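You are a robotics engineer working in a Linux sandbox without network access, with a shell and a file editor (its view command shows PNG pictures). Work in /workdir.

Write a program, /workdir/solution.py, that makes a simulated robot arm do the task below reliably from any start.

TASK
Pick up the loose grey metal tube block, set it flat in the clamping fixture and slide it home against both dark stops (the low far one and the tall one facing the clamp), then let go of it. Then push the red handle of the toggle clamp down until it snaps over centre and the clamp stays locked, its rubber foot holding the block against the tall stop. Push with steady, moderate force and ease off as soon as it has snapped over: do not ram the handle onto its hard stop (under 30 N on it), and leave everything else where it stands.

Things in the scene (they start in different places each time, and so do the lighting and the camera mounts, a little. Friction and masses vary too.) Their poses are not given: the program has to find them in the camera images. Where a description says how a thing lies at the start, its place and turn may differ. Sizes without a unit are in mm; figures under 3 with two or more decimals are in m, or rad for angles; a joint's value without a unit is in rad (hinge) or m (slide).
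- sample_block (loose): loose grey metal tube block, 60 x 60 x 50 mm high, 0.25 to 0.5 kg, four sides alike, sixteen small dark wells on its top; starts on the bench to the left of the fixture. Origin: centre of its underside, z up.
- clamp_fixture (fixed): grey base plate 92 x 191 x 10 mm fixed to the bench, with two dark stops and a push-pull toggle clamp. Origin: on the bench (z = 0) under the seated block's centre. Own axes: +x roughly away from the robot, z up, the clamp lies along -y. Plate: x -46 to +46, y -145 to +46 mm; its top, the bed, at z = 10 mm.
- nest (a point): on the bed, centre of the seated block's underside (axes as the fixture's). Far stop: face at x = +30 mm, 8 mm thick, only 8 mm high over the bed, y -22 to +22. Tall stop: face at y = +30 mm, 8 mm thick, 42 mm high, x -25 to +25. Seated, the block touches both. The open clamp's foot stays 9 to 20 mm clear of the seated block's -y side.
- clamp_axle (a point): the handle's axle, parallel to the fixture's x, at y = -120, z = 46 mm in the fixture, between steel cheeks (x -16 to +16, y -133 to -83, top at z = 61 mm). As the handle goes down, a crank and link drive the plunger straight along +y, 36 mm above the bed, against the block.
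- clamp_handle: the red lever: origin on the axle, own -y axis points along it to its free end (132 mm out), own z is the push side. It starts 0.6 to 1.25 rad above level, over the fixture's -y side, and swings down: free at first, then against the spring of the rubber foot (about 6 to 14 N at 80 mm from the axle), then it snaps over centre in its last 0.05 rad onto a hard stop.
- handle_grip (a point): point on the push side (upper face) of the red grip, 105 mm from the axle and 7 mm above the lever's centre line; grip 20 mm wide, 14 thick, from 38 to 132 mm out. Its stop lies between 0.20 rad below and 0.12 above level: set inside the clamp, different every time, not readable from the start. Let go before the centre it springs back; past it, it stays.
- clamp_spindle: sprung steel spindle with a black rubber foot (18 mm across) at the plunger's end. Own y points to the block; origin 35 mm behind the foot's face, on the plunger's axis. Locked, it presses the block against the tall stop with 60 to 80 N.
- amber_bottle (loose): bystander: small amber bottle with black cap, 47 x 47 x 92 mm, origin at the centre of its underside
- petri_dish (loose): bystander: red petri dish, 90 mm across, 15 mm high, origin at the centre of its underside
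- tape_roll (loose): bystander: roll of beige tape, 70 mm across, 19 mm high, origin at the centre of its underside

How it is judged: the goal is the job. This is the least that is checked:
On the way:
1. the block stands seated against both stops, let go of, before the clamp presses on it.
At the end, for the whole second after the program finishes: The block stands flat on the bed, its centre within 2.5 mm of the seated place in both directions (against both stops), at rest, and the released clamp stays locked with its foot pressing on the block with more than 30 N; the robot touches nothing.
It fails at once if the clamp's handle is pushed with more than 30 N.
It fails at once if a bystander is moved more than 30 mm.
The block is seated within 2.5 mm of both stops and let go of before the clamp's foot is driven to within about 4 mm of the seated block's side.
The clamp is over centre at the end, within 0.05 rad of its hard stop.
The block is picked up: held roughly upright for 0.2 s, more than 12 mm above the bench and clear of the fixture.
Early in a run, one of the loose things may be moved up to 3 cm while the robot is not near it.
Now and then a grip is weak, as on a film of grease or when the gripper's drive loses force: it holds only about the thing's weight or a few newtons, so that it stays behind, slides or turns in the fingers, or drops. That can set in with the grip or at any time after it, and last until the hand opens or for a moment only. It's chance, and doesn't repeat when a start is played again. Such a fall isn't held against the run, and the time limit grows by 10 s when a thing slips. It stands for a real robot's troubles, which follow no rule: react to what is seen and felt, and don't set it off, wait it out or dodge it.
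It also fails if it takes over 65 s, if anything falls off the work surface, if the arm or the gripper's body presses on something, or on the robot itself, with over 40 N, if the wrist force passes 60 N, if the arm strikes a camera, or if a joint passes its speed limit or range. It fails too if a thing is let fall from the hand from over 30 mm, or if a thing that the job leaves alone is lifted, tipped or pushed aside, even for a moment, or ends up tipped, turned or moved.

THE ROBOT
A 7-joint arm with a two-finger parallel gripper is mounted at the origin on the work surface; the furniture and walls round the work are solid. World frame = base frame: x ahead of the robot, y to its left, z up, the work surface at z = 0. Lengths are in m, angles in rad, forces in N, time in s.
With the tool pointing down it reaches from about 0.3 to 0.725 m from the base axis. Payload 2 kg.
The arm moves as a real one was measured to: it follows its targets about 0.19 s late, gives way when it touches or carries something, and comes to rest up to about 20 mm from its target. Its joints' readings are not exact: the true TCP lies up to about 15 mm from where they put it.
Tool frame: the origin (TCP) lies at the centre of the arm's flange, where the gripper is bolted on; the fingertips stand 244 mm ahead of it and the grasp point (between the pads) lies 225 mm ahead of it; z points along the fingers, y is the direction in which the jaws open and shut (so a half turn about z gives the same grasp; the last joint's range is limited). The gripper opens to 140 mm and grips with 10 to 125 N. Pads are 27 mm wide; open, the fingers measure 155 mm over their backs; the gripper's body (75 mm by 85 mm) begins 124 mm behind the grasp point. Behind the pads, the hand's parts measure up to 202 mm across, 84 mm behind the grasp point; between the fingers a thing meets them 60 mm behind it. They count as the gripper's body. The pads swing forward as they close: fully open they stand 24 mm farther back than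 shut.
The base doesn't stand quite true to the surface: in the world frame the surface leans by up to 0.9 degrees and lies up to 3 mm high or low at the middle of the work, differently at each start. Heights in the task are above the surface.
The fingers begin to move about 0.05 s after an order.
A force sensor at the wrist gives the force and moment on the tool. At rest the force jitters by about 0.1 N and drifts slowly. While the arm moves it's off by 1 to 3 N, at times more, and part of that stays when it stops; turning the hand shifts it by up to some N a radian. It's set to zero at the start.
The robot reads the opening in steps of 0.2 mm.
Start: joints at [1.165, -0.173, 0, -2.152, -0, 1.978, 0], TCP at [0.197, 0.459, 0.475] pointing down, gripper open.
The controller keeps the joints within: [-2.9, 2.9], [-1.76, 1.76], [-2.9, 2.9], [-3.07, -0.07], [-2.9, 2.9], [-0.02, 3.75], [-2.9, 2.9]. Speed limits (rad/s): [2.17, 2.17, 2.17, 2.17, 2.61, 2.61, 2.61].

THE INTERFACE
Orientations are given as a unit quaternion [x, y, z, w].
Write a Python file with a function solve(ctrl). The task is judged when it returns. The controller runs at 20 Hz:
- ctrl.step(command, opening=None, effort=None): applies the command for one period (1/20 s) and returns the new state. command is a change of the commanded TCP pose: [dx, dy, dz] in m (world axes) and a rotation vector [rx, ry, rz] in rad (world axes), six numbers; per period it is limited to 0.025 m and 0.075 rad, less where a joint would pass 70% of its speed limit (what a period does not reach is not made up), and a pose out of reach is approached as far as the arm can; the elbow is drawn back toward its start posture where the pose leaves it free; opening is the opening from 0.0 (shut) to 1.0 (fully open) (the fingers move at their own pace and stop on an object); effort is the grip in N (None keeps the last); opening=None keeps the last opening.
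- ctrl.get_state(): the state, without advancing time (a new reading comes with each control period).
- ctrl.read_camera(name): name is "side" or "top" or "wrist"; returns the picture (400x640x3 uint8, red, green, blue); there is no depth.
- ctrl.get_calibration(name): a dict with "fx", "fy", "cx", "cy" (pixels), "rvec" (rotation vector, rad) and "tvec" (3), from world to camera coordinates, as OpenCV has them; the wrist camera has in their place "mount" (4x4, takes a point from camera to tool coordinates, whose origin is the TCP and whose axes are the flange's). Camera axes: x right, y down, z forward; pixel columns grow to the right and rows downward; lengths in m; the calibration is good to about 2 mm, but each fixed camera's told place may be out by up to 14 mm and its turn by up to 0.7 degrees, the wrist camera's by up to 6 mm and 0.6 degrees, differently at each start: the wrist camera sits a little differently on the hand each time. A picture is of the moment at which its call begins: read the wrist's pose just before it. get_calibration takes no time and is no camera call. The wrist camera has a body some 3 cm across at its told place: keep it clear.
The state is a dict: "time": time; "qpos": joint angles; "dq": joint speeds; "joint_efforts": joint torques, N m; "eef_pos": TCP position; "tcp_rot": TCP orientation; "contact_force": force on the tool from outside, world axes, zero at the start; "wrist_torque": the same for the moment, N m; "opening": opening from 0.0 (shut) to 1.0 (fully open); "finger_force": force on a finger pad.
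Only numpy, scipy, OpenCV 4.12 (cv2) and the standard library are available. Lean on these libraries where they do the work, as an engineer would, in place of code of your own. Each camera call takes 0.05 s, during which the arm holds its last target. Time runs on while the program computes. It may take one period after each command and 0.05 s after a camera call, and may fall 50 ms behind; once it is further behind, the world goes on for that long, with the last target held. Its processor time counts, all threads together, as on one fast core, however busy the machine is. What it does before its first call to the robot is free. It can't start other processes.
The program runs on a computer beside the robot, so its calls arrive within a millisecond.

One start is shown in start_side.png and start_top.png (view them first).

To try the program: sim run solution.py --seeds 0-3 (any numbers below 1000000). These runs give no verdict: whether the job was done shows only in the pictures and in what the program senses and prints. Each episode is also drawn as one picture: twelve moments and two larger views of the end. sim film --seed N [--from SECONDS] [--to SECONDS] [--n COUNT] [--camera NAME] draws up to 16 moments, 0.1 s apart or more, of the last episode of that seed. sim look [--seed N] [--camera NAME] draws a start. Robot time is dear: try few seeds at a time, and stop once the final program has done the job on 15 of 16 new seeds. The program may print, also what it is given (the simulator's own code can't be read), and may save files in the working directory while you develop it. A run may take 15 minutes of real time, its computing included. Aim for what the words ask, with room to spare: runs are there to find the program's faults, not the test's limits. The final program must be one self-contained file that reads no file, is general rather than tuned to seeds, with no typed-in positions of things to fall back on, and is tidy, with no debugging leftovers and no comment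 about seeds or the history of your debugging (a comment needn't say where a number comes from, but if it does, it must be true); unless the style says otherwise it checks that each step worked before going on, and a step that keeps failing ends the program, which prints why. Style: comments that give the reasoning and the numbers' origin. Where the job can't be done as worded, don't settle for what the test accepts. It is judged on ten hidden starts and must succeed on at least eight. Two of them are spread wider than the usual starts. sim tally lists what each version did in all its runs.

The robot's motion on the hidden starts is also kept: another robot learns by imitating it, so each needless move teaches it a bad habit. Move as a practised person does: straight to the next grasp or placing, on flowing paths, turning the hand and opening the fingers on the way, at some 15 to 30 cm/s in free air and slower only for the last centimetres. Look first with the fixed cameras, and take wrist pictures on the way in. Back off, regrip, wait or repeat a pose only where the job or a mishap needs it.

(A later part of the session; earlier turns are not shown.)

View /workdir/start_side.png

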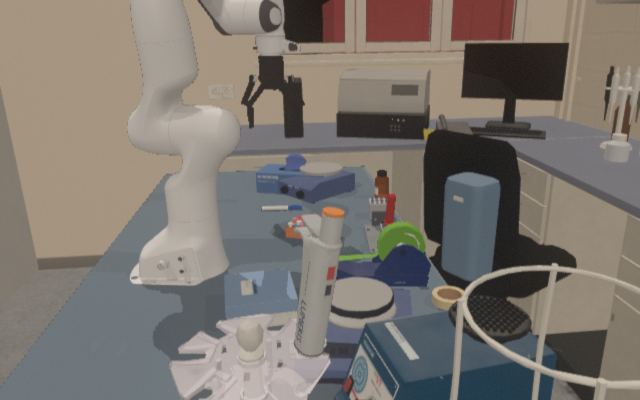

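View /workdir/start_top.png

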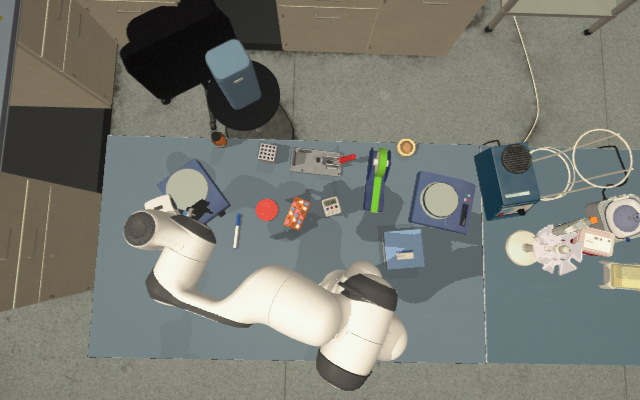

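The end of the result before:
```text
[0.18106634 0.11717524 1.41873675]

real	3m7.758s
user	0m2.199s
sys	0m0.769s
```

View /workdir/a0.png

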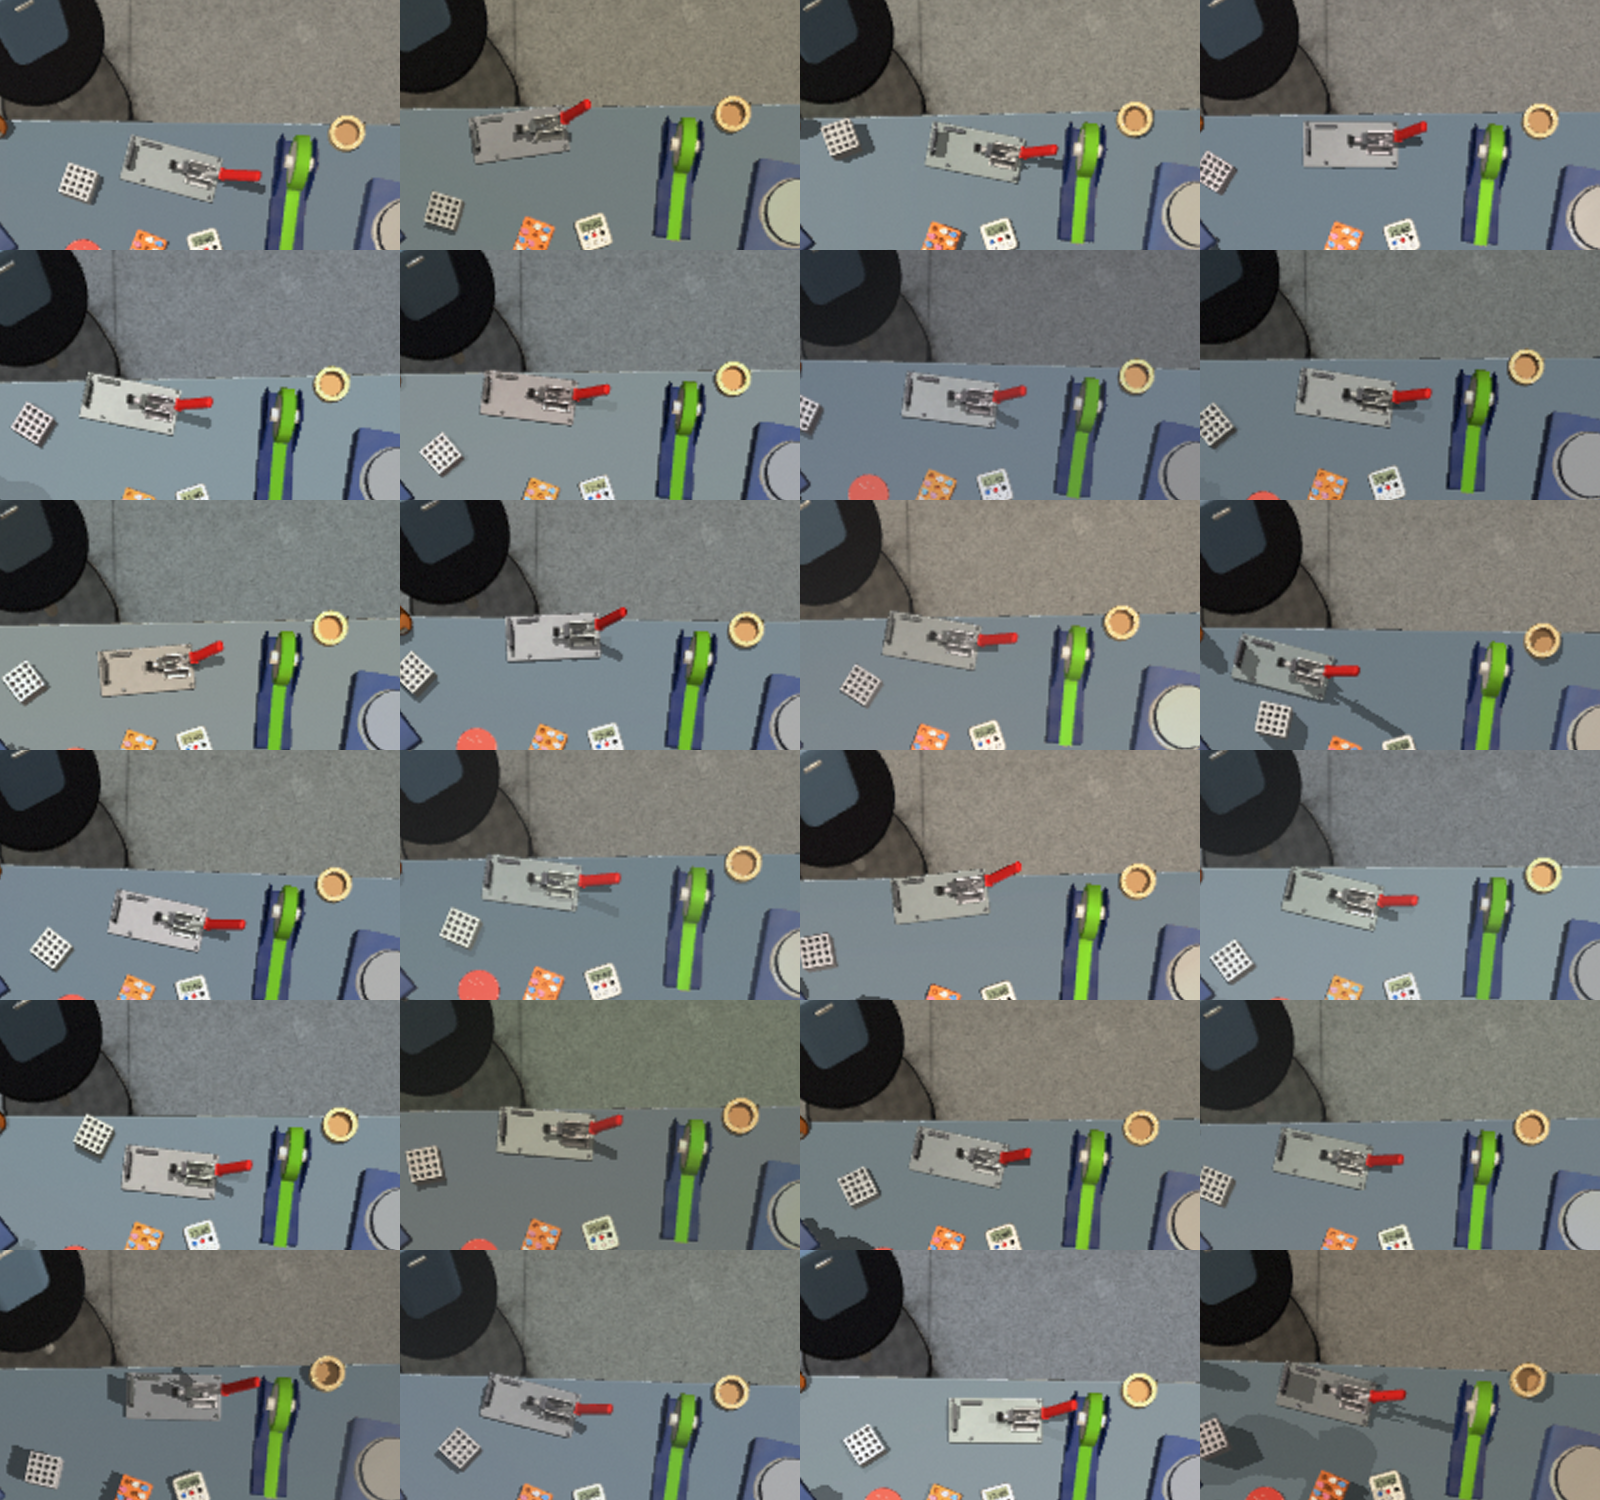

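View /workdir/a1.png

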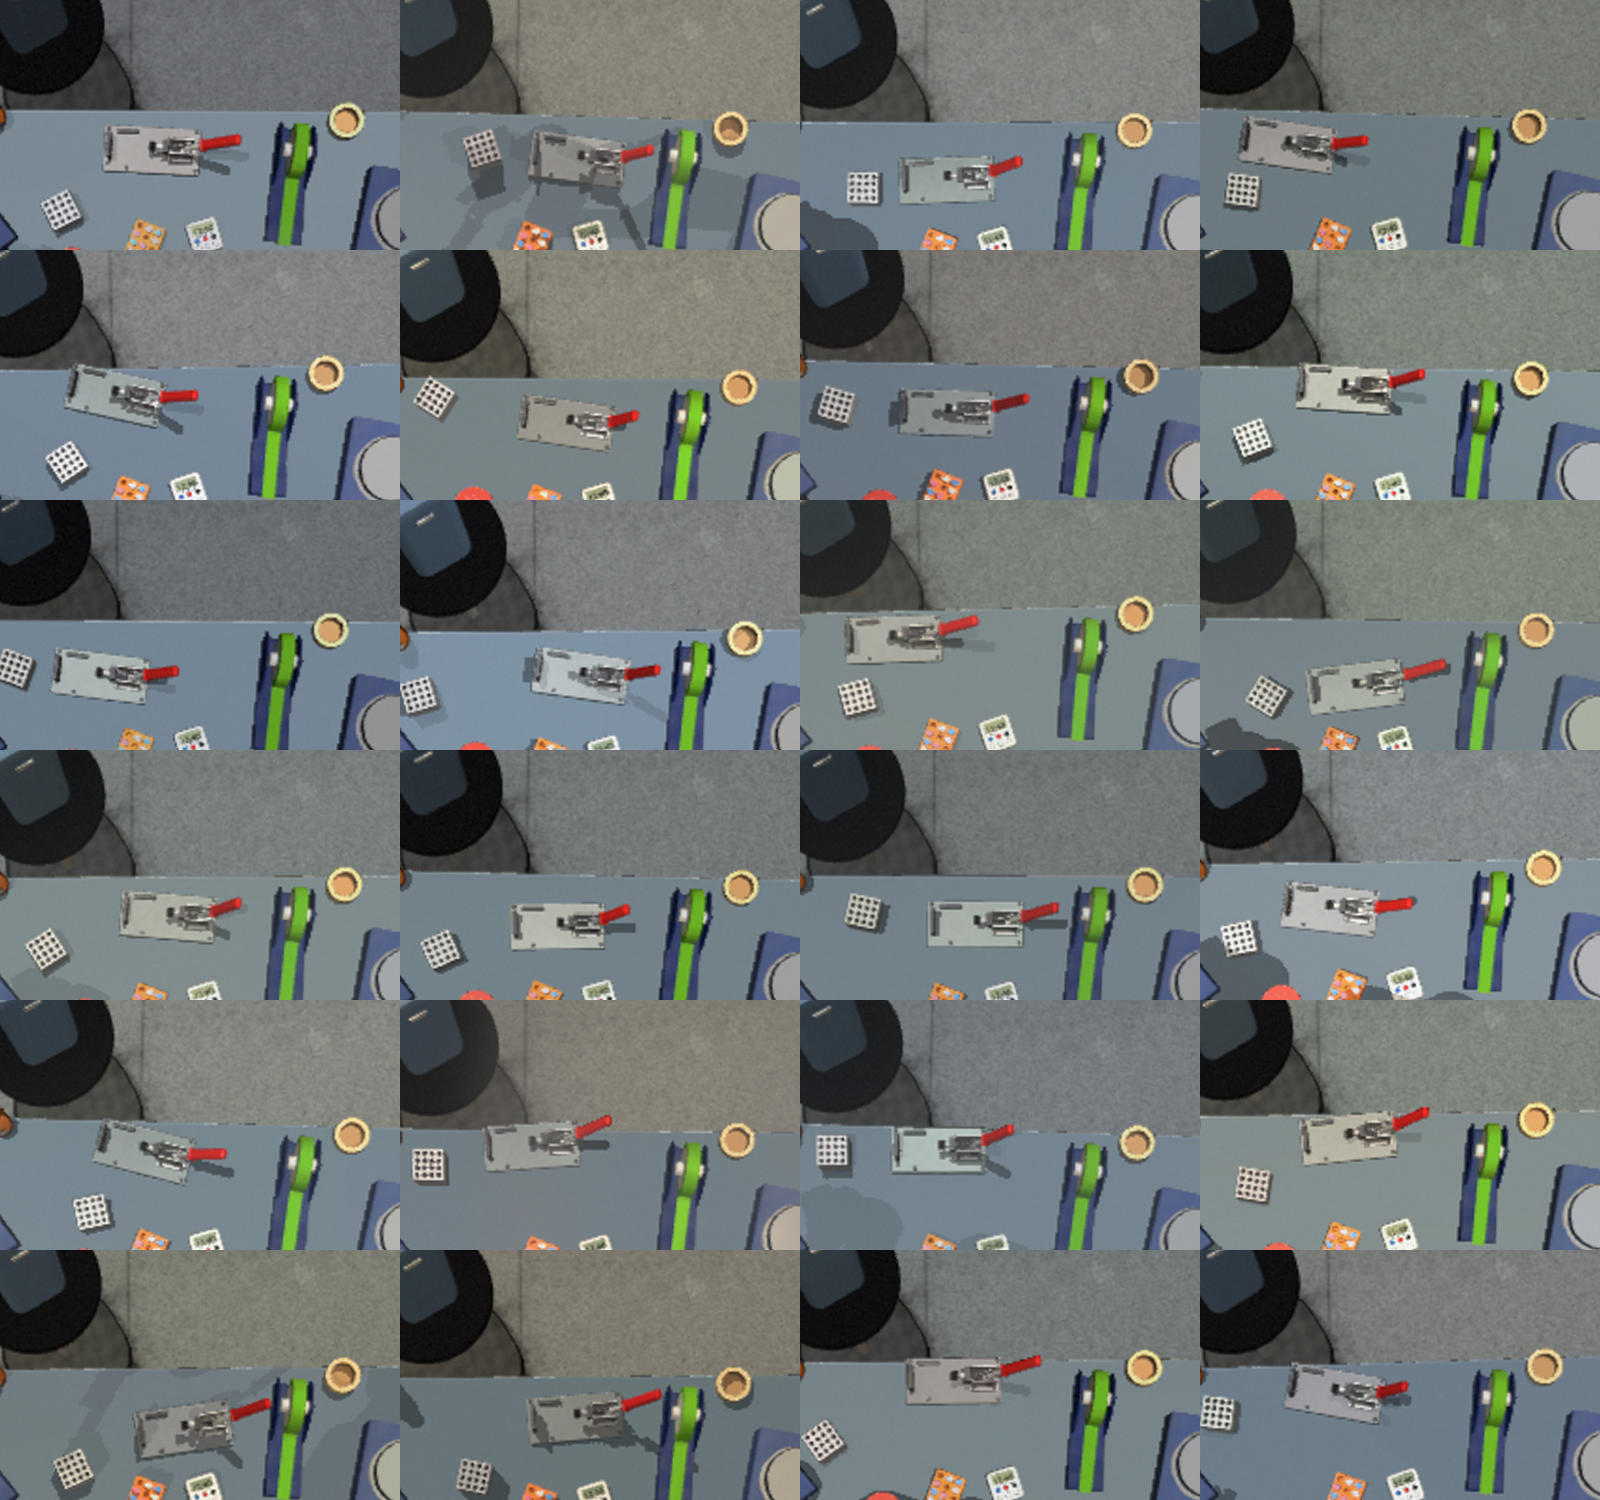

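```bash
cd /workdir; cat > p1.py <<'E'
import numpy as np, cv2, pickle
from scipy.spatial.transform import Rotation as Rot
def down(yaw): return Rot.from_euler('z',yaw)*Rot.from_euler('x',np.pi)
def solve(ctrl):
    s=ctrl.get_state(); log=[]; ims=[]
    P=s['eef_pos'].copy(); R=Rot.from_quat(s['tcp_rot'])
    def step(p,r,**k):
        nonlocal P,R,s
        s=ctrl.step(np.r_[p-P,(r*R.inv()).as_rotvec()],**k); P=p;R=r; log.append((P,R.as_quat(),s))
    def move(p,yaw,T,hold=0,pic=0,**k):
        p0,r0=P.copy(),R; rv=(down(yaw)*r0.inv()).as_rotvec(); n=int(T*20)
        for i in range(1,n+1):
            u=i/n;u=u**3*(10-15*u+6*u*u); step(p0+u*(np.array(p)-p0),Rot.from_rotvec(u*rv)*r0,**k)
            if pic and i%pic==0: snap()
        for i in range(int(hold*20)): step(P,R)
    def snap(): ims.append((ctrl.get_state(),ctrl.read_camera('wrist')))
    y=np.radians(76)
    snap()
    move([.435,.29,.40],y,2,1,pic=10,opening=.7);snap()
    move([.435,.29,.33],y,1,1);snap()
    move([.476,.154,.40],y,1.5,1,opening=.43);snap()
    move([.476,.154,.33],y,1,1);snap()
    move([.476,.154,.32],y,.5,1);snap()
    move([.476,.154,.45],y,1,.5,opening=0);snap()
    move([.44,.0,.45],y,1.5,1);snap()
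    pickle.dump((log,ims,ctrl.get_calibration('wrist')),open('d/p1.pkl','wb'))
E
sim run p1.py --seeds 0; cat > v1.py <<'E'
import pickle,cv2,numpy as np
from scipy.spatial.transform import Rotation as Rot
np.set_printoptions(precision=1,suppress=True,linewidth=200)
log,ims,c=pickle.load(open('d/p1.pkl','rb'))
for P,q,s in log[::3]: print('%.2f'%s['time'],P*1e3,(s['eef_pos']-P)*1e3,np.degrees((Rot.from_quat(s['tcp_rot'])*Rot.from_quat(q).inv()).as_rotvec()),s['contact_force'],'%.3f'%s['opening'])
I=[i[1][...,::-1] for i in ims]
cv2.imwrite('a.png',np.vstack([np.hstack(I[i*3:i*3+3]) for i in range(4)]))
E
python3 v1.py
```

View /workdir/a.png

```text
seed 0: ran (16.9 s)
  peaks (forces smoothed over 0.04 s; joint_speed as a share of its limit): {'wrist_N': 1.66, 'joint_speed': 0.26}
seed 0 drawn, picture: /workdir/pics/film_2_0.png
1 run
0.10 [197.5 459.6 473.3] [-0.  0.  0.] [ 0. -0. -0.] [-0.  -0.1  0.1] 1.000
0.25 [199.5 458.2 472.6] [-2.   1.4  0.6] [-0.   0.  -0.1] [-0.1 -0.1 -0.3] 0.751
0.40 [207.1 452.7 470.3] [-9.3  6.7  2.8] [-0.   0.  -0.4] [-0.4  0.2  0.4] 0.700
0.55 [222.1 442.1 465.7] [-20.2  14.8   5.6] [-0.2  0.2 -1.3] [-1.   0.5 -0.3] 0.700
0.75 [244.4 426.1 458.8] [-26.2  21.    6.8] [-0.6  0.6 -1.9] [-1.2  0.3  0.4] 0.700
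0.90 [272.9 405.8 450. ] [-35.6  29.9   9.5] [-0.5  0.9 -2.3] [-1.4  0.6 -0.1] 0.700
1.05 [305.1 382.7 440.1] [-39.7  34.1  11.1] [-0.5  1.  -2.6] [-0.8  0.8 -0. ] 0.700
1.25 [338.4 359.  429.8] [-31.   24.9  10.1] [-0.2  1.1 -2.7] [ 0.3 -0.7 -0.2] 0.700
1.40 [369.6 336.7 420.2] [-37.9  26.8  13.2] [ 0.1  1.1 -2.8] [-0.8  1.5 -0.3] 0.700
1.55 [396.3 317.7 411.9] [-37.   24.5  13. ] [ 0.3  1.  -2.6] [-0.5  0.9  0.2] 0.700
1.75 [416.3 303.4 405.8] [-22.9   9.8   5. ] [ 0.2  0.8 -2. ] [ 0.8  0.  -0.9] 0.700
1.90 [428.7 294.5 401.9] [-20.7   5.7   1.6] [ 0.   0.8 -1.8] [ 0.  -0.2 -0.4] 0.700
2.05 [434.1 290.6 400.3] [-16.    2.6   0.1] [-0.1  0.6 -1.4] [ 0.1  0.1 -0.4] 0.700
2.20 [435. 290. 400.] [-9.6 -1.4 -1.5] [-0.3  0.5 -1.1] [-0.7  0.1 -0.2] 0.700
2.40 [435. 290. 400.] [-6.1 -3.6 -2.4] [-0.4  0.5 -1. ] [-0.6  0.3 -0.4] 0.700
2.55 [435. 290. 400.] [-6.4 -2.9 -2.2] [-0.4  0.5 -0.9] [-0.7  0.1 -0.4] 0.700
2.70 [435. 290. 400.] [-6.7 -2.4 -2. ] [-0.4  0.4 -0.8] [-0.5  0.3 -0.4] 0.700
2.85 [435. 290. 400.] [-6.7 -2.4 -1.9] [-0.4  0.4 -0.8] [-0.6 -0.  -0.3] 0.700
3.00 [435. 290. 400.] [-6.7 -2.5 -1.9] [-0.5  0.4 -0.9] [-0.4 -0.1 -0.3] 0.700
3.15 [435. 290. 400.] [-6.6 -2.6 -1.8] [-0.5  0.3 -0.9] [-0.2  0.1 -0.6] 0.700
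3.35 [435.  290.  399.9] [-6.6 -2.6 -1.7] [-0.5  0.3 -0.9] [-0.3  0.1 -0. ] 0.700
3.50 [435.  290.  395.9] [-6.6 -2.6  2.2] [-0.5  0.3 -0.9] [-0.4  0.3 -0.2] 0.700
3.65 [435.  290.  383.5] [-6.1 -2.2 13.1] [-0.6  0.2 -0.8] [-0.8  0.1 -0. ] 0.700
3.80 [435. 290. 365.] [-3.9 -0.8 24.7] [-0.6  0.1 -0.8] [-0.3 -0.1  1.1] 0.700
3.95 [435.  290.  346.5] [-2.3  0.4 27.1] [-0.7  0.  -0.8] [-0.6  0.5  0.2] 0.700
4.10 [435.  290.  334.1] [-1.9  0.8 18.8] [-0.8  0.2 -0.8] [-0.4 -0.2 -0.3] 0.700
4.25 [435.  290.  330.1] [-1.6  1.   6.3] [-1.   0.3 -0.7] [-0.2 -0.2 -0.4] 0.700
4.40 [435. 290. 330.] [-1.2  1.3 -0.9] [-1.2  0.4 -0.7] [-1.   0.2 -0.9] 0.700
4.55 [435. 290. 330.] [-0.9  1.4 -1.4] [-1.1  0.3 -0.7] [-0.6  0.2 -0.2] 0.700
4.70 [435. 290. 330.] [-0.8  1.4 -1.4] [-1.1  0.3 -0.8] [-0.8  0.2 -0. ] 0.700
4.85 [435. 290. 330.] [-0.8  1.4 -1.4] [-1.1  0.3 -0.8] [-0.7 -0.1 -0.2] 0.700
5.00 [435. 290. 330.] [-0.8  1.4 -1.4] [-1.   0.3 -0.8] [-0.8  0.1 -0.2] 0.700
5.15 [435. 290. 330.] [-0.8  1.4 -1.4] [-1.   0.3 -0.8] [-0.9  0.  -0.2] 0.700
5.30 [435. 290. 330.] [-0.8  1.4 -1.5] [-1.   0.4 -0.8] [-0.7  0.1 -0.2] 0.700
5.50 [435.4 288.8 330.6] [-1.1  2.5 -2.1] [-1.   0.4 -0.8] [-0.8 -0.  -0.5] 0.541
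5.65 [437.4 282.1 334.1] [-2.8  8.7 -5.5] [-1.   0.4 -0.8] [-1.2  0.4 -0. ] 0.430
5.80 [441.7 267.8 341.4] [ -4.5  19.1 -12.8] [-1.   0.4 -0.8] [-0.9  0.8 -0.4] 0.430
5.95 [448.  246.8 352.2] [ -4.6  30.4 -20.5] [-0.7  0.1 -0.7] [-0.2  0.6 -0.5] 0.430
6.10 [455.5 222.  365. ] [ -3.1  38.  -24.6] [-0.4 -0.3 -0.8] [-0.5  1.6 -0.3] 0.430
6.25 [463.  197.2 377.8] [ -1.5  38.2 -24.4] [-0.2 -0.3 -0.9] [-1.1  0.4 -0.2] 0.430
6.40 [469.3 176.2 388.6] [  0.2  32.4 -20.7] [ 0.1 -0.3 -1.1] [-0.6 -0.  -0.4] 0.430
6.55 [473.6 161.9 395.9] [  1.3  23.  -15.7] [ 0.4 -0.3 -1.2] [-1.1 -0.7 -0. ] 0.430
6.70 [475.6 155.2 399.4] [  2.2  13.  -10.8] [ 0.6 -0.3 -1.2] [ 0.4 -0.2  0.4] 0.430
6.85 [476. 154. 400.] [ 3.1  5.8 -7.2] [ 0.7 -0.3 -1.2] [-0.2 -0.2  0.2] 0.430
7.00 [476. 154. 400.] [ 3.5  3.6 -6.3] [ 0.7 -0.3 -1.2] [-0.7  0.5 -0.1] 0.430
7.15 [476. 154. 400.] [ 3.5  3.4 -6.4] [ 0.7 -0.2 -1.2] [-0.8  0.4 -0.2] 0.430
7.30 [476. 154. 400.] [ 3.4  3.4 -6.3] [ 0.7 -0.2 -1.2] [-0.6  0.5 -0.2] 0.430
7.45 [476. 154. 400.] [ 3.4  3.4 -6.3] [ 0.6 -0.2 -1.1] [-0.5  0.3 -0.1] 0.430
7.60 [476. 154. 400.] [ 3.4  3.4 -6.2] [ 0.6 -0.3 -1.1] [-0.5  0.4 -0.2] 0.430
7.75 [476. 154. 400.] [ 3.4  3.3 -6.2] [ 0.6 -0.3 -1.1] [-0.5  0.5 -0.3] 0.430
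7.95 [476.  154.  399.9] [ 3.4  3.3 -6.1] [ 0.5 -0.3 -1.1] [-0.3  0.6 -0.2] 0.430
8.10 [476.  154.  395.9] [ 3.4  3.3 -2.1] [ 0.5 -0.3 -1.1] [-0.1  0.8 -0.1] 0.430
8.25 [476.  154.  383.5] [3.1 3.1 9.7] [ 0.5 -0.2 -1.1] [-0.2  0.2  0.6] 0.430
8.40 [476. 154. 365.] [ 0.5  2.1 22.5] [ 0.2  0.4 -1.1] [-0.9  0.1  1.1] 0.430
8.55 [476.  154.  346.5] [-1.4  1.3 27. ] [ 0.1  0.5 -1. ] [-0.6  0.1  0.5] 0.430
8.70 [476.  154.  334.1] [-1.9  1.2 19.7] [-0.2  0.6 -1. ] [-0.6 -0.2  0.1] 0.430
8.85 [476.  154.  330.1] [-1.6  1.3  6.9] [-0.4  0.8 -0.9] [-0.9  0.4 -1. ] 0.430
9.00 [476. 154. 330.] [-0.9  1.6 -0.8] [-0.6  0.9 -0.9] [-0.7 -0.2 -0.4] 0.430
9.15 [476. 154. 330.] [-0.6  1.6 -1.5] [-0.5  0.9 -0.9] [-0.7 -0.1 -0.2] 0.430
9.30 [476. 154. 330.] [-0.6  1.6 -1.4] [-0.5  0.8 -0.9] [-0.8 -0.2  0.2] 0.430
9.45 [476. 154. 330.] [-0.6  1.6 -1.4] [-0.5  0.8 -0.9] [-0.8 -0.1  0. ] 0.430
9.60 [476. 154. 330.] [-0.6  1.6 -1.4] [-0.5  0.8 -0.9] [-0.8 -0.1  0.2] 0.430
9.75 [476. 154. 330.] [-0.6  1.6 -1.4] [-0.5  0.8 -0.9] [-1.  -0.3  0.1] 0.430
9.90 [476. 154. 330.] [-0.6  1.6 -1.4] [-0.5  0.8 -0.9] [-0.9 -0.   0.1] 0.430
10.10 [476.  154.  328.4] [-0.6  1.6  0.2] [-0.5  0.8 -0.9] [-0.8 -0.2  0.2] 0.430
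10.25 [476.  154.  323.2] [-0.5  1.6  5.4] [-0.5  0.8 -0.9] [-0.9 -0.1  0.5] 0.430
10.40 [476.  154.  320.1] [-0.8  1.5  6.5] [-0.5  0.6 -0.9] [-0.7  0.3  0.4] 0.430
10.55 [476. 154. 320.] [-1.1  1.4  2.6] [-0.5  0.7 -0.9] [-0.6  0.3 -0. ] 0.430
10.70 [476. 154. 320.] [-1.   1.5  0.7] [-0.5  0.7 -0.9] [-0.2  0.1  0.1] 0.430
10.85 [476. 154. 320.] [-0.9  1.5  0.5] [-0.5  0.7 -0.9] [-0.5  0.2  0.2] 0.430
11.00 [476. 154. 320.] [-0.9  1.5  0.5] [-0.5  0.7 -0.9] [-0.3  0.2  0.1] 0.430
11.15 [476. 154. 320.] [-0.9  1.4  0.5] [-0.5  0.7 -0.9] [-0.5  0.2  0.1] 0.430
11.30 [476. 154. 320.] [-0.9  1.5  0.5] [-0.5  0.7 -0.9] [-0.4  0.2  0.2] 0.430
11.45 [476. 154. 320.] [-0.9  1.4  0.5] [-0.5  0.7 -0.9] [-0.6  0.3  0.2] 0.430
11.65 [476.  154.  323.5] [-0.9  1.5 -2.9] [-0.5  0.7 -0.9] [-0.6  0.3  0.3] 0.270
11.80 [476.  154.  341.2] [ -0.9   1.5 -20.6] [-0.5  0.7 -0.9] [-0.4  0.2 -0. ] 0.010
11.95 [476.  154.  372.9] [  0.2   1.9 -46.7] [-0.4  0.3 -0.9] [ 0.3 -0.2 -2.1] 0.000
12.10 [476.  154.  408.7] [  2.3   2.6 -59.4] [-0.2  0.1 -0.9] [-0.5  0.1 -1.9] 0.000
12.25 [476.  154.  436.5] [  3.4   2.8 -49.6] [-0.  -0.1 -0.9] [-0.4  1.2 -0.1] 0.000
12.40 [476.  154.  448.9] [  1.9   2.2 -26.1] [ 0.2 -0.5 -0.9] [-1.2  0.5  0.4] 0.000
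12.55 [476. 154. 450.] [-0.1  1.4 -7.3] [ 0.4 -0.8 -0.9] [-0.6  0.5  1.7] 0.000
12.70 [476. 154. 450.] [-0.8  1.3 -4. ] [ 0.4 -0.8 -0.8] [-0.3  0.3 -0.4] 0.000
12.85 [476. 154. 450.] [-1.   1.3 -4.2] [ 0.3 -0.7 -0.8] [-0.4  0.4 -0.1] 0.000
13.00 [476. 154. 450.] [-1.   1.2 -4.2] [ 0.3 -0.7 -0.8] [-0.2  0.3 -0.1] 0.000
13.20 [475.7 152.7 450. ] [-0.7  2.5 -4.2] [ 0.3 -0.7 -0.8] [-0.2  0.4  0. ] 0.000
13.35 [473.9 145.1 450. ] [ 1.2  9.5 -4.3] [ 0.3 -0.6 -0.9] [-0.4  0.5  0.2] 0.000
13.50 [470.1 128.9 450. ] [ 6.  21.6 -4.5] [ 0.3 -0.5 -0.9] [-1.   1.1 -0. ] 0.000
13.65 [464.6 105.1 450. ] [13.1 34.4 -5.5] [ 0.2 -0.2 -0.9] [-0.7  1.  -0.6] 0.000
13.80 [458.  77. 450.] [18.4 41.1 -6.5] [ 0.3  0.1 -1. ] [-0.6  0.3  0.5] 0.000
13.95 [451.4  48.9 450. ] [20.3 40.3 -6.2] [ 0.6  0.2 -1.1] [-1.4  0.5  0.4] 0.000
14.10 [445.9  25.1 450. ] [19.1 33.7 -5.1] [ 0.8  0.2 -1.2] [-0.7  0.3  1. ] 0.000
14.25 [442.1   8.9 450. ] [15.7 23.7 -4.4] [ 0.8  0.1 -1.3] [-0.3 -0.3 -0. ] 0.000
14.40 [440.3   1.3 450. ] [11.7 13.1 -4.1] [ 0.9  0.1 -1.3] [-0.2 -1.2 -0. ] 0.000
14.55 [440.   0. 450.] [ 8.5  5.4 -4.1] [ 1.   0.  -1.2] [-0.8 -0.3 -0. ] 0.000
14.70 [440.   0. 450.] [ 7.3  3.  -4.3] [ 1.   0.  -1.2] [-0.5  0.1 -0.2] 0.000
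14.85 [440.   0. 450.] [ 7.1  2.6 -4.6] [ 1.   0.1 -1.1] [-0.5  0.1 -0.2] 0.000
15.00 [440.   0. 450.] [ 7.   2.2 -4.6] [ 1.   0.1 -1.1] [-0.6  0.2 -0.3] 0.000
15.15 [440.   0. 450.] [ 7.   2.1 -4.5] [ 0.9  0.  -1.1] [-0.9  0.3 -0.1] 0.000
15.30 [440.   0. 450.] [ 6.9  2.1 -4.4] [ 0.7  0.  -1.1] [-0.5  0.1 -0. ] 0.000
15.45 [440.   0. 450.] [ 6.8  2.  -4.4] [ 0.6  0.  -1. ] [-0.5  0.3 -0. ] 0.000
```

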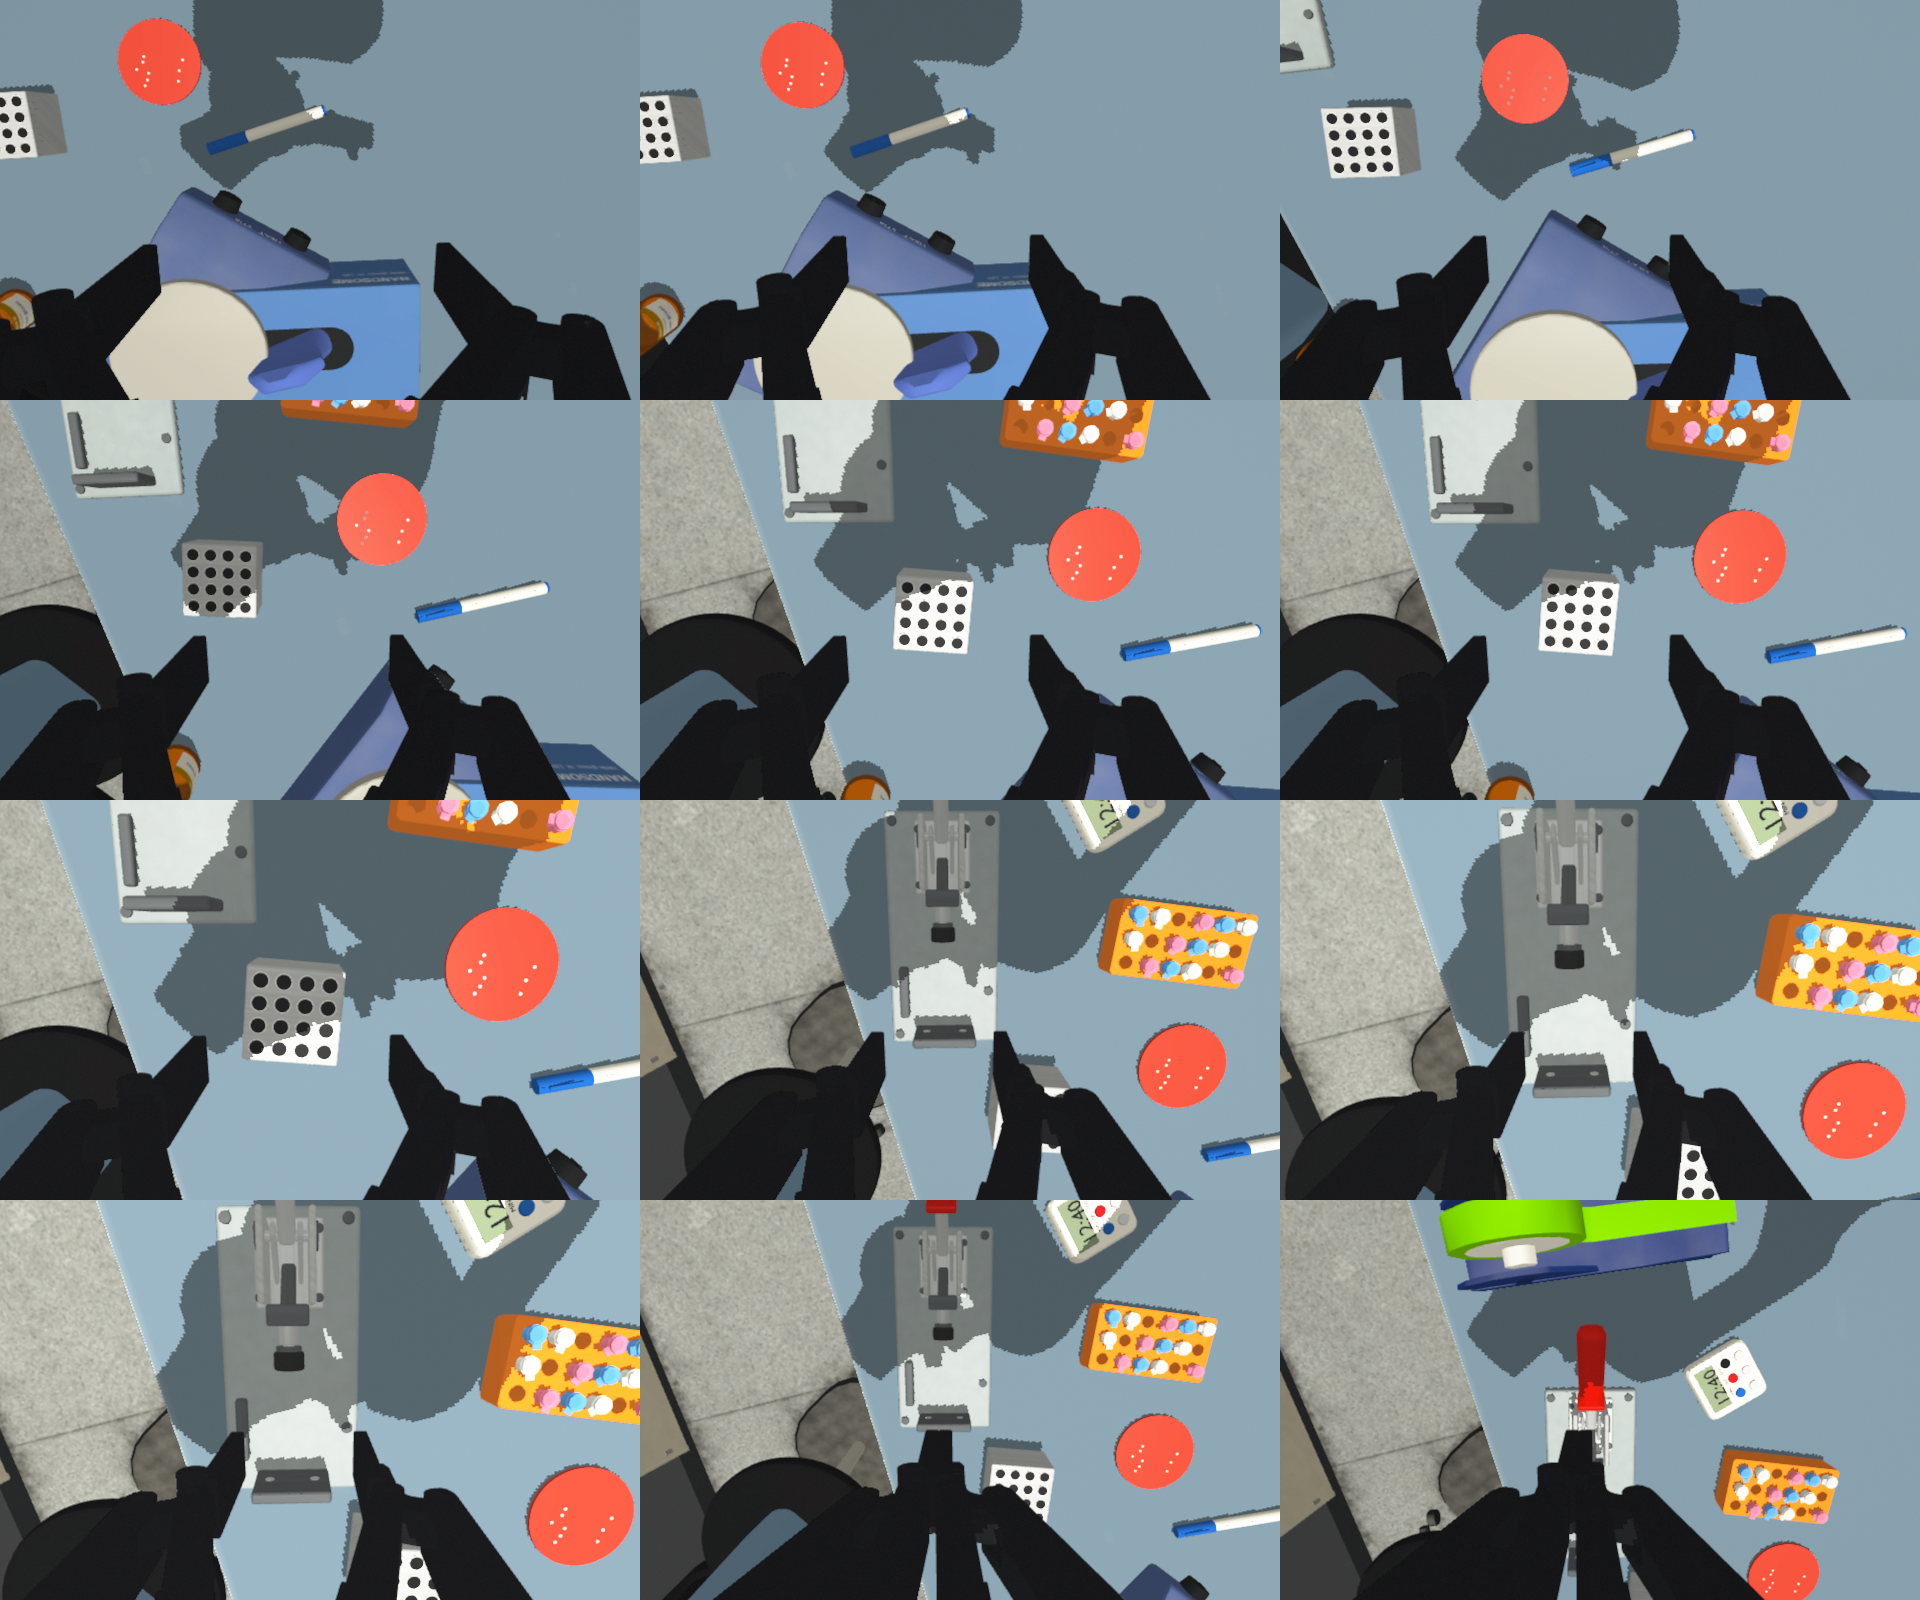

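```bash
cd /workdir; cat > v2.py <<'E'
import pickle,cv2,numpy as np
log,ims,c=pickle.load(open('d/p1.pkl','rb'))
I=[i[1][...,::-1] for i in ims]
z=lambda im,x,y:cv2.resize(im[y:y+320,x:x+200],None,fx=3,fy=3,interpolation=cv2.INTER_CUBIC)
cv2.imwrite('a.png',np.hstack([z(I[9],190,0),z(I[6],100,0),z(I[11],210,70)]))
E
python3 v2.py
```

View /workdir/a.png

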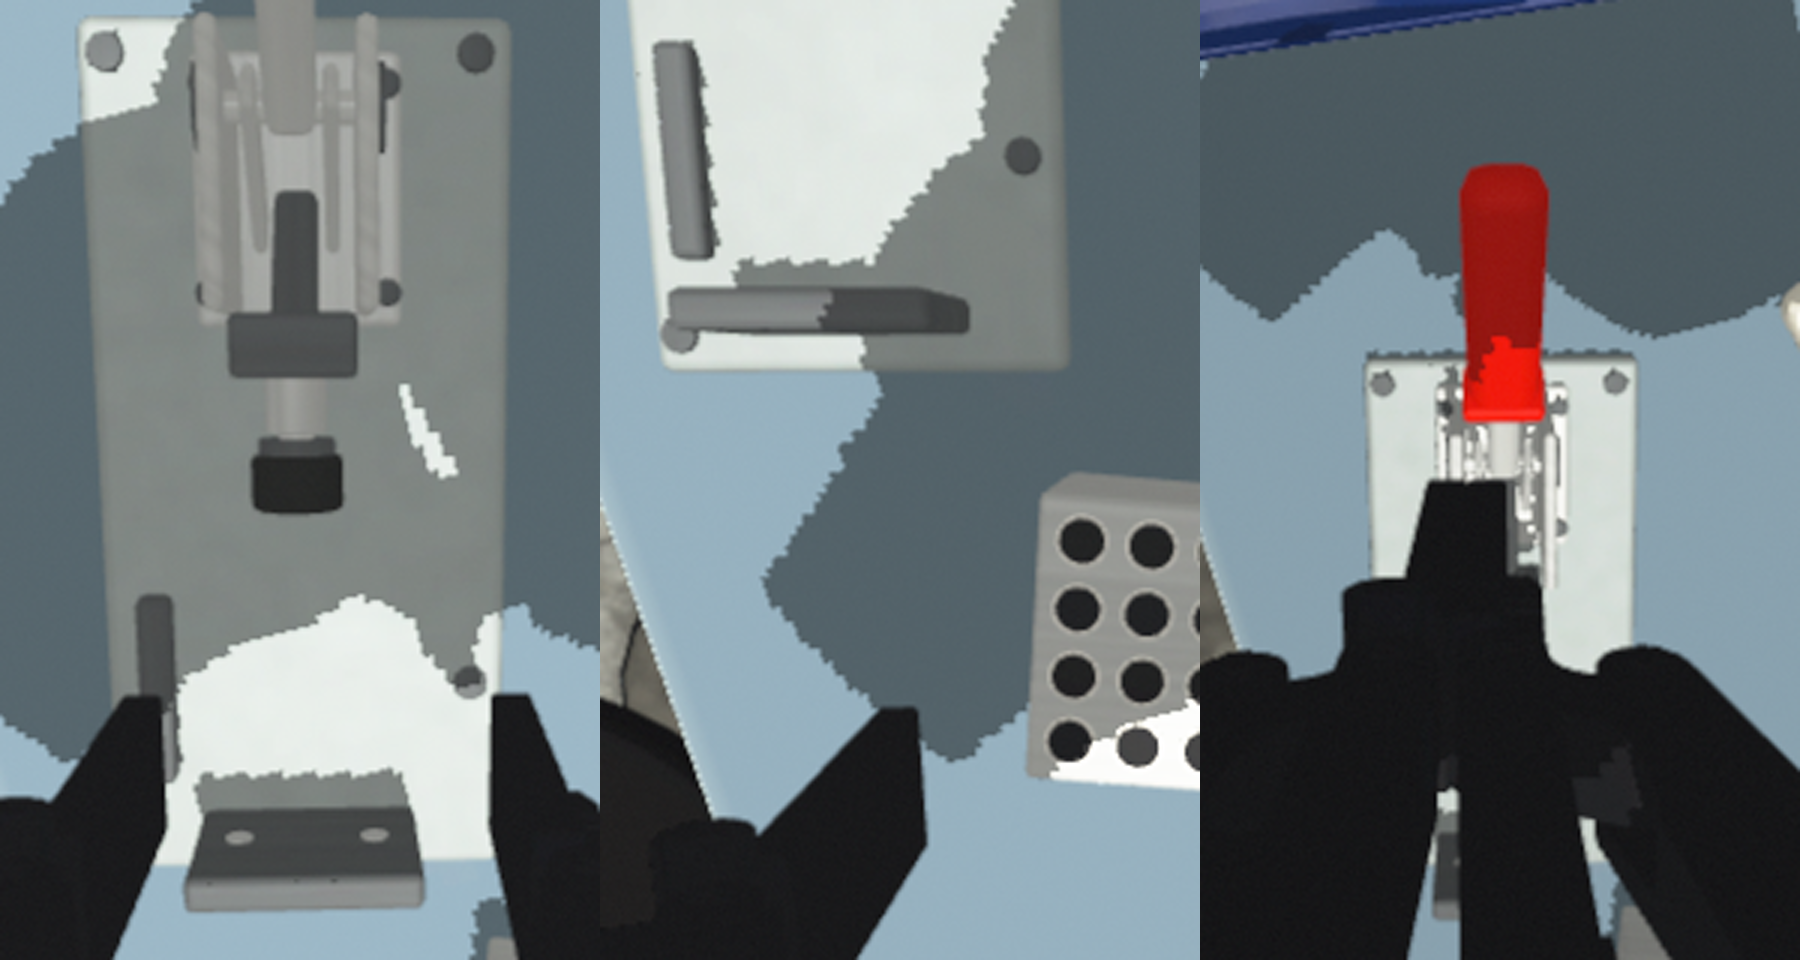

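```bash
cd /workdir; cat > v3.py <<'E'
import pickle,cv2,numpy as np
from scipy.spatial.transform import Rotation as Rot
from scipy.optimize import least_squares
np.set_printoptions(precision=2,suppress=True,linewidth=200)
log,ims,c=pickle.load(open('d/p1.pkl','rb'))
K=np.array([[c['fx'],0,c['cx']],[0,c['fy'],c['cy']],[0,0,1]])
def cam(s):
    T=np.eye(4);T[:3,:3]=Rot.from_quat(s['tcp_rot']).as_matrix();T[:3,3]=s['eef_pos'];return T@c['mount']
g=np.array([[i-1.5,j-1.5,0] for j in range(4) for i in range(4)])
for k in (2,3,4,5,6):
    s,im=ims[k]; G=cv2.cvtColor(im,cv2.COLOR_RGB2GRAY).astype(np.float32)
    cl=cv2.morphologyEx(G,cv2.MORPH_CLOSE,np.ones((21,21)))
    m=(G<.5*cl).astype(np.uint8);n,l,st,ce=cv2.connectedComponentsWithStats(m)
    ok=(st[:,4]>50)&(st[:,4]<300)&(abs(st[:,2]-st[:,3])<4)&(st[:,4]>.68*st[:,2]*st[:,3])
    p=ce[ok]; p=p[np.linalg.norm(p-np.median(p,0),axis=1)<65]
    if len(p)!=16: print(k,len(p));continue
    p=p[np.argsort(p[:,1])].reshape(4,4,2);p=np.array([r[np.argsort(r[:,0])] for r in p]).reshape(-1,2)
    for pitch in (.013,.0135,.014):
        _,rv,tv=cv2.solvePnP(g*pitch,p,K,None);T=cam(s)
        e=cv2.projectPoints(g*pitch,rv,tv,K,None)[0][:,0]-p
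        print(k,pitch,(T[:3,:3]@tv[:,0]+T[:3,3])*1e3,np.degrees((T[:3,:3]@cv2.Rodrigues(rv)[0])[:,2])[:2],e.std(),np.sqrt(np.median(st[ok,4])/np.pi)*2*tv[2]/K[0,0]*1e3)
    H=cv2.findHomography(p,g[:,:2]*140+400)[0]; blk=cv2.warpPerspective(im,H,(800,800),flags=cv2.INTER_CUBIC)
# fixture: plate corners picked in picture 7
def rect(k,T,z,res=.00025):
    s,im=ims[k];M=np.linalg.inv(cam(s))@T
    A=np.array([[-res,0,.06],[0,res,-.15],[0,0,z],[0,0,1]])
    o=cv2.warpPerspective(im,K@M[:3]@A,(480,800),flags=cv2.INTER_CUBIC|cv2.WARP_INVERSE_MAP).copy()
    for i in range(0,800,40): cv2.line(o,(0,i),(8,i),(255,0,0)); 
    return o
obs=[(9,(.046,-.145,.01),(190+78/3,17/3)),(9,(-.046,-.145,.01),(190+511/3,19/3)),(6,(.046,.046,.01),(100+63/3,369/3)),(6,(-.046,.046,.01),(100+468/3,368/3)),(9,(.025,.038,.052),(190+185/3,911/3)),(9,(-.025,.038,.052),(190+425/3,907/3))]
def TT(x):
    T=np.eye(4);T[:3,:3]=Rot.from_euler('z',x[3]).as_matrix();T[:3,3]=x[:3];return T
def res(x):
    r=[]
    for k,P,u in obs:
        q=K@(np.linalg.inv(cam(ims[k][0]))@TT(x)@np.r_[P,1])[:3];r+=list(q[:2]/q[2]-np.array(u)+.33)
    return r
o=least_squares(res,[.476,.154,0,-.24]);print(o.x*1e3,o.fun)
cv2.imwrite('a.png',np.hstack([blk,rect(9,TT(o.x),.01),rect(7,TT(o.x),.01)])[...,::-1])
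E
python3 v3.py
```

View /workdir/a.png

```text
2 15
3 0.013 [425.34 290.04  89.39] [1.25 0.51] 0.06227370006973295 [7.82]
3 0.0135 [428.55 291.25  77.51] [1.25 0.51] 0.06227370006973277 [8.12]
3 0.014 [431.76 292.47  65.63] [1.25 0.51] 0.06227370006973367 [8.42]
4 15
5 0.013 [429.13 286.64  87.06] [1.42 0.42] 0.08085627390980386 [7.37]
5 0.0135 [430.41 289.32  75.83] [1.42 0.42] 0.0808562739098029 [7.66]
5 0.014 [431.7 292.   64.6] [1.42 0.42] 0.08085627390980481 [7.94]
6 0.013 [430.5  272.11  81.27] [1.55 0.65] 0.08215453142534115 [7.9]
6 0.0135 [431.61 274.09  72.47] [1.55 0.65] 0.08215453142533917 [8.21]
6 0.014 [432.72 276.06  63.67] [1.55 0.65] 0.08215453142533899 [8.51]
[ 478.08  158.26    8.64 -252.63] [-0.36  1.01  0.83 -0.38  1.34 -0.79 -0.35 -1.13 -0.39  0.32 -0.97  0.8 ]
```

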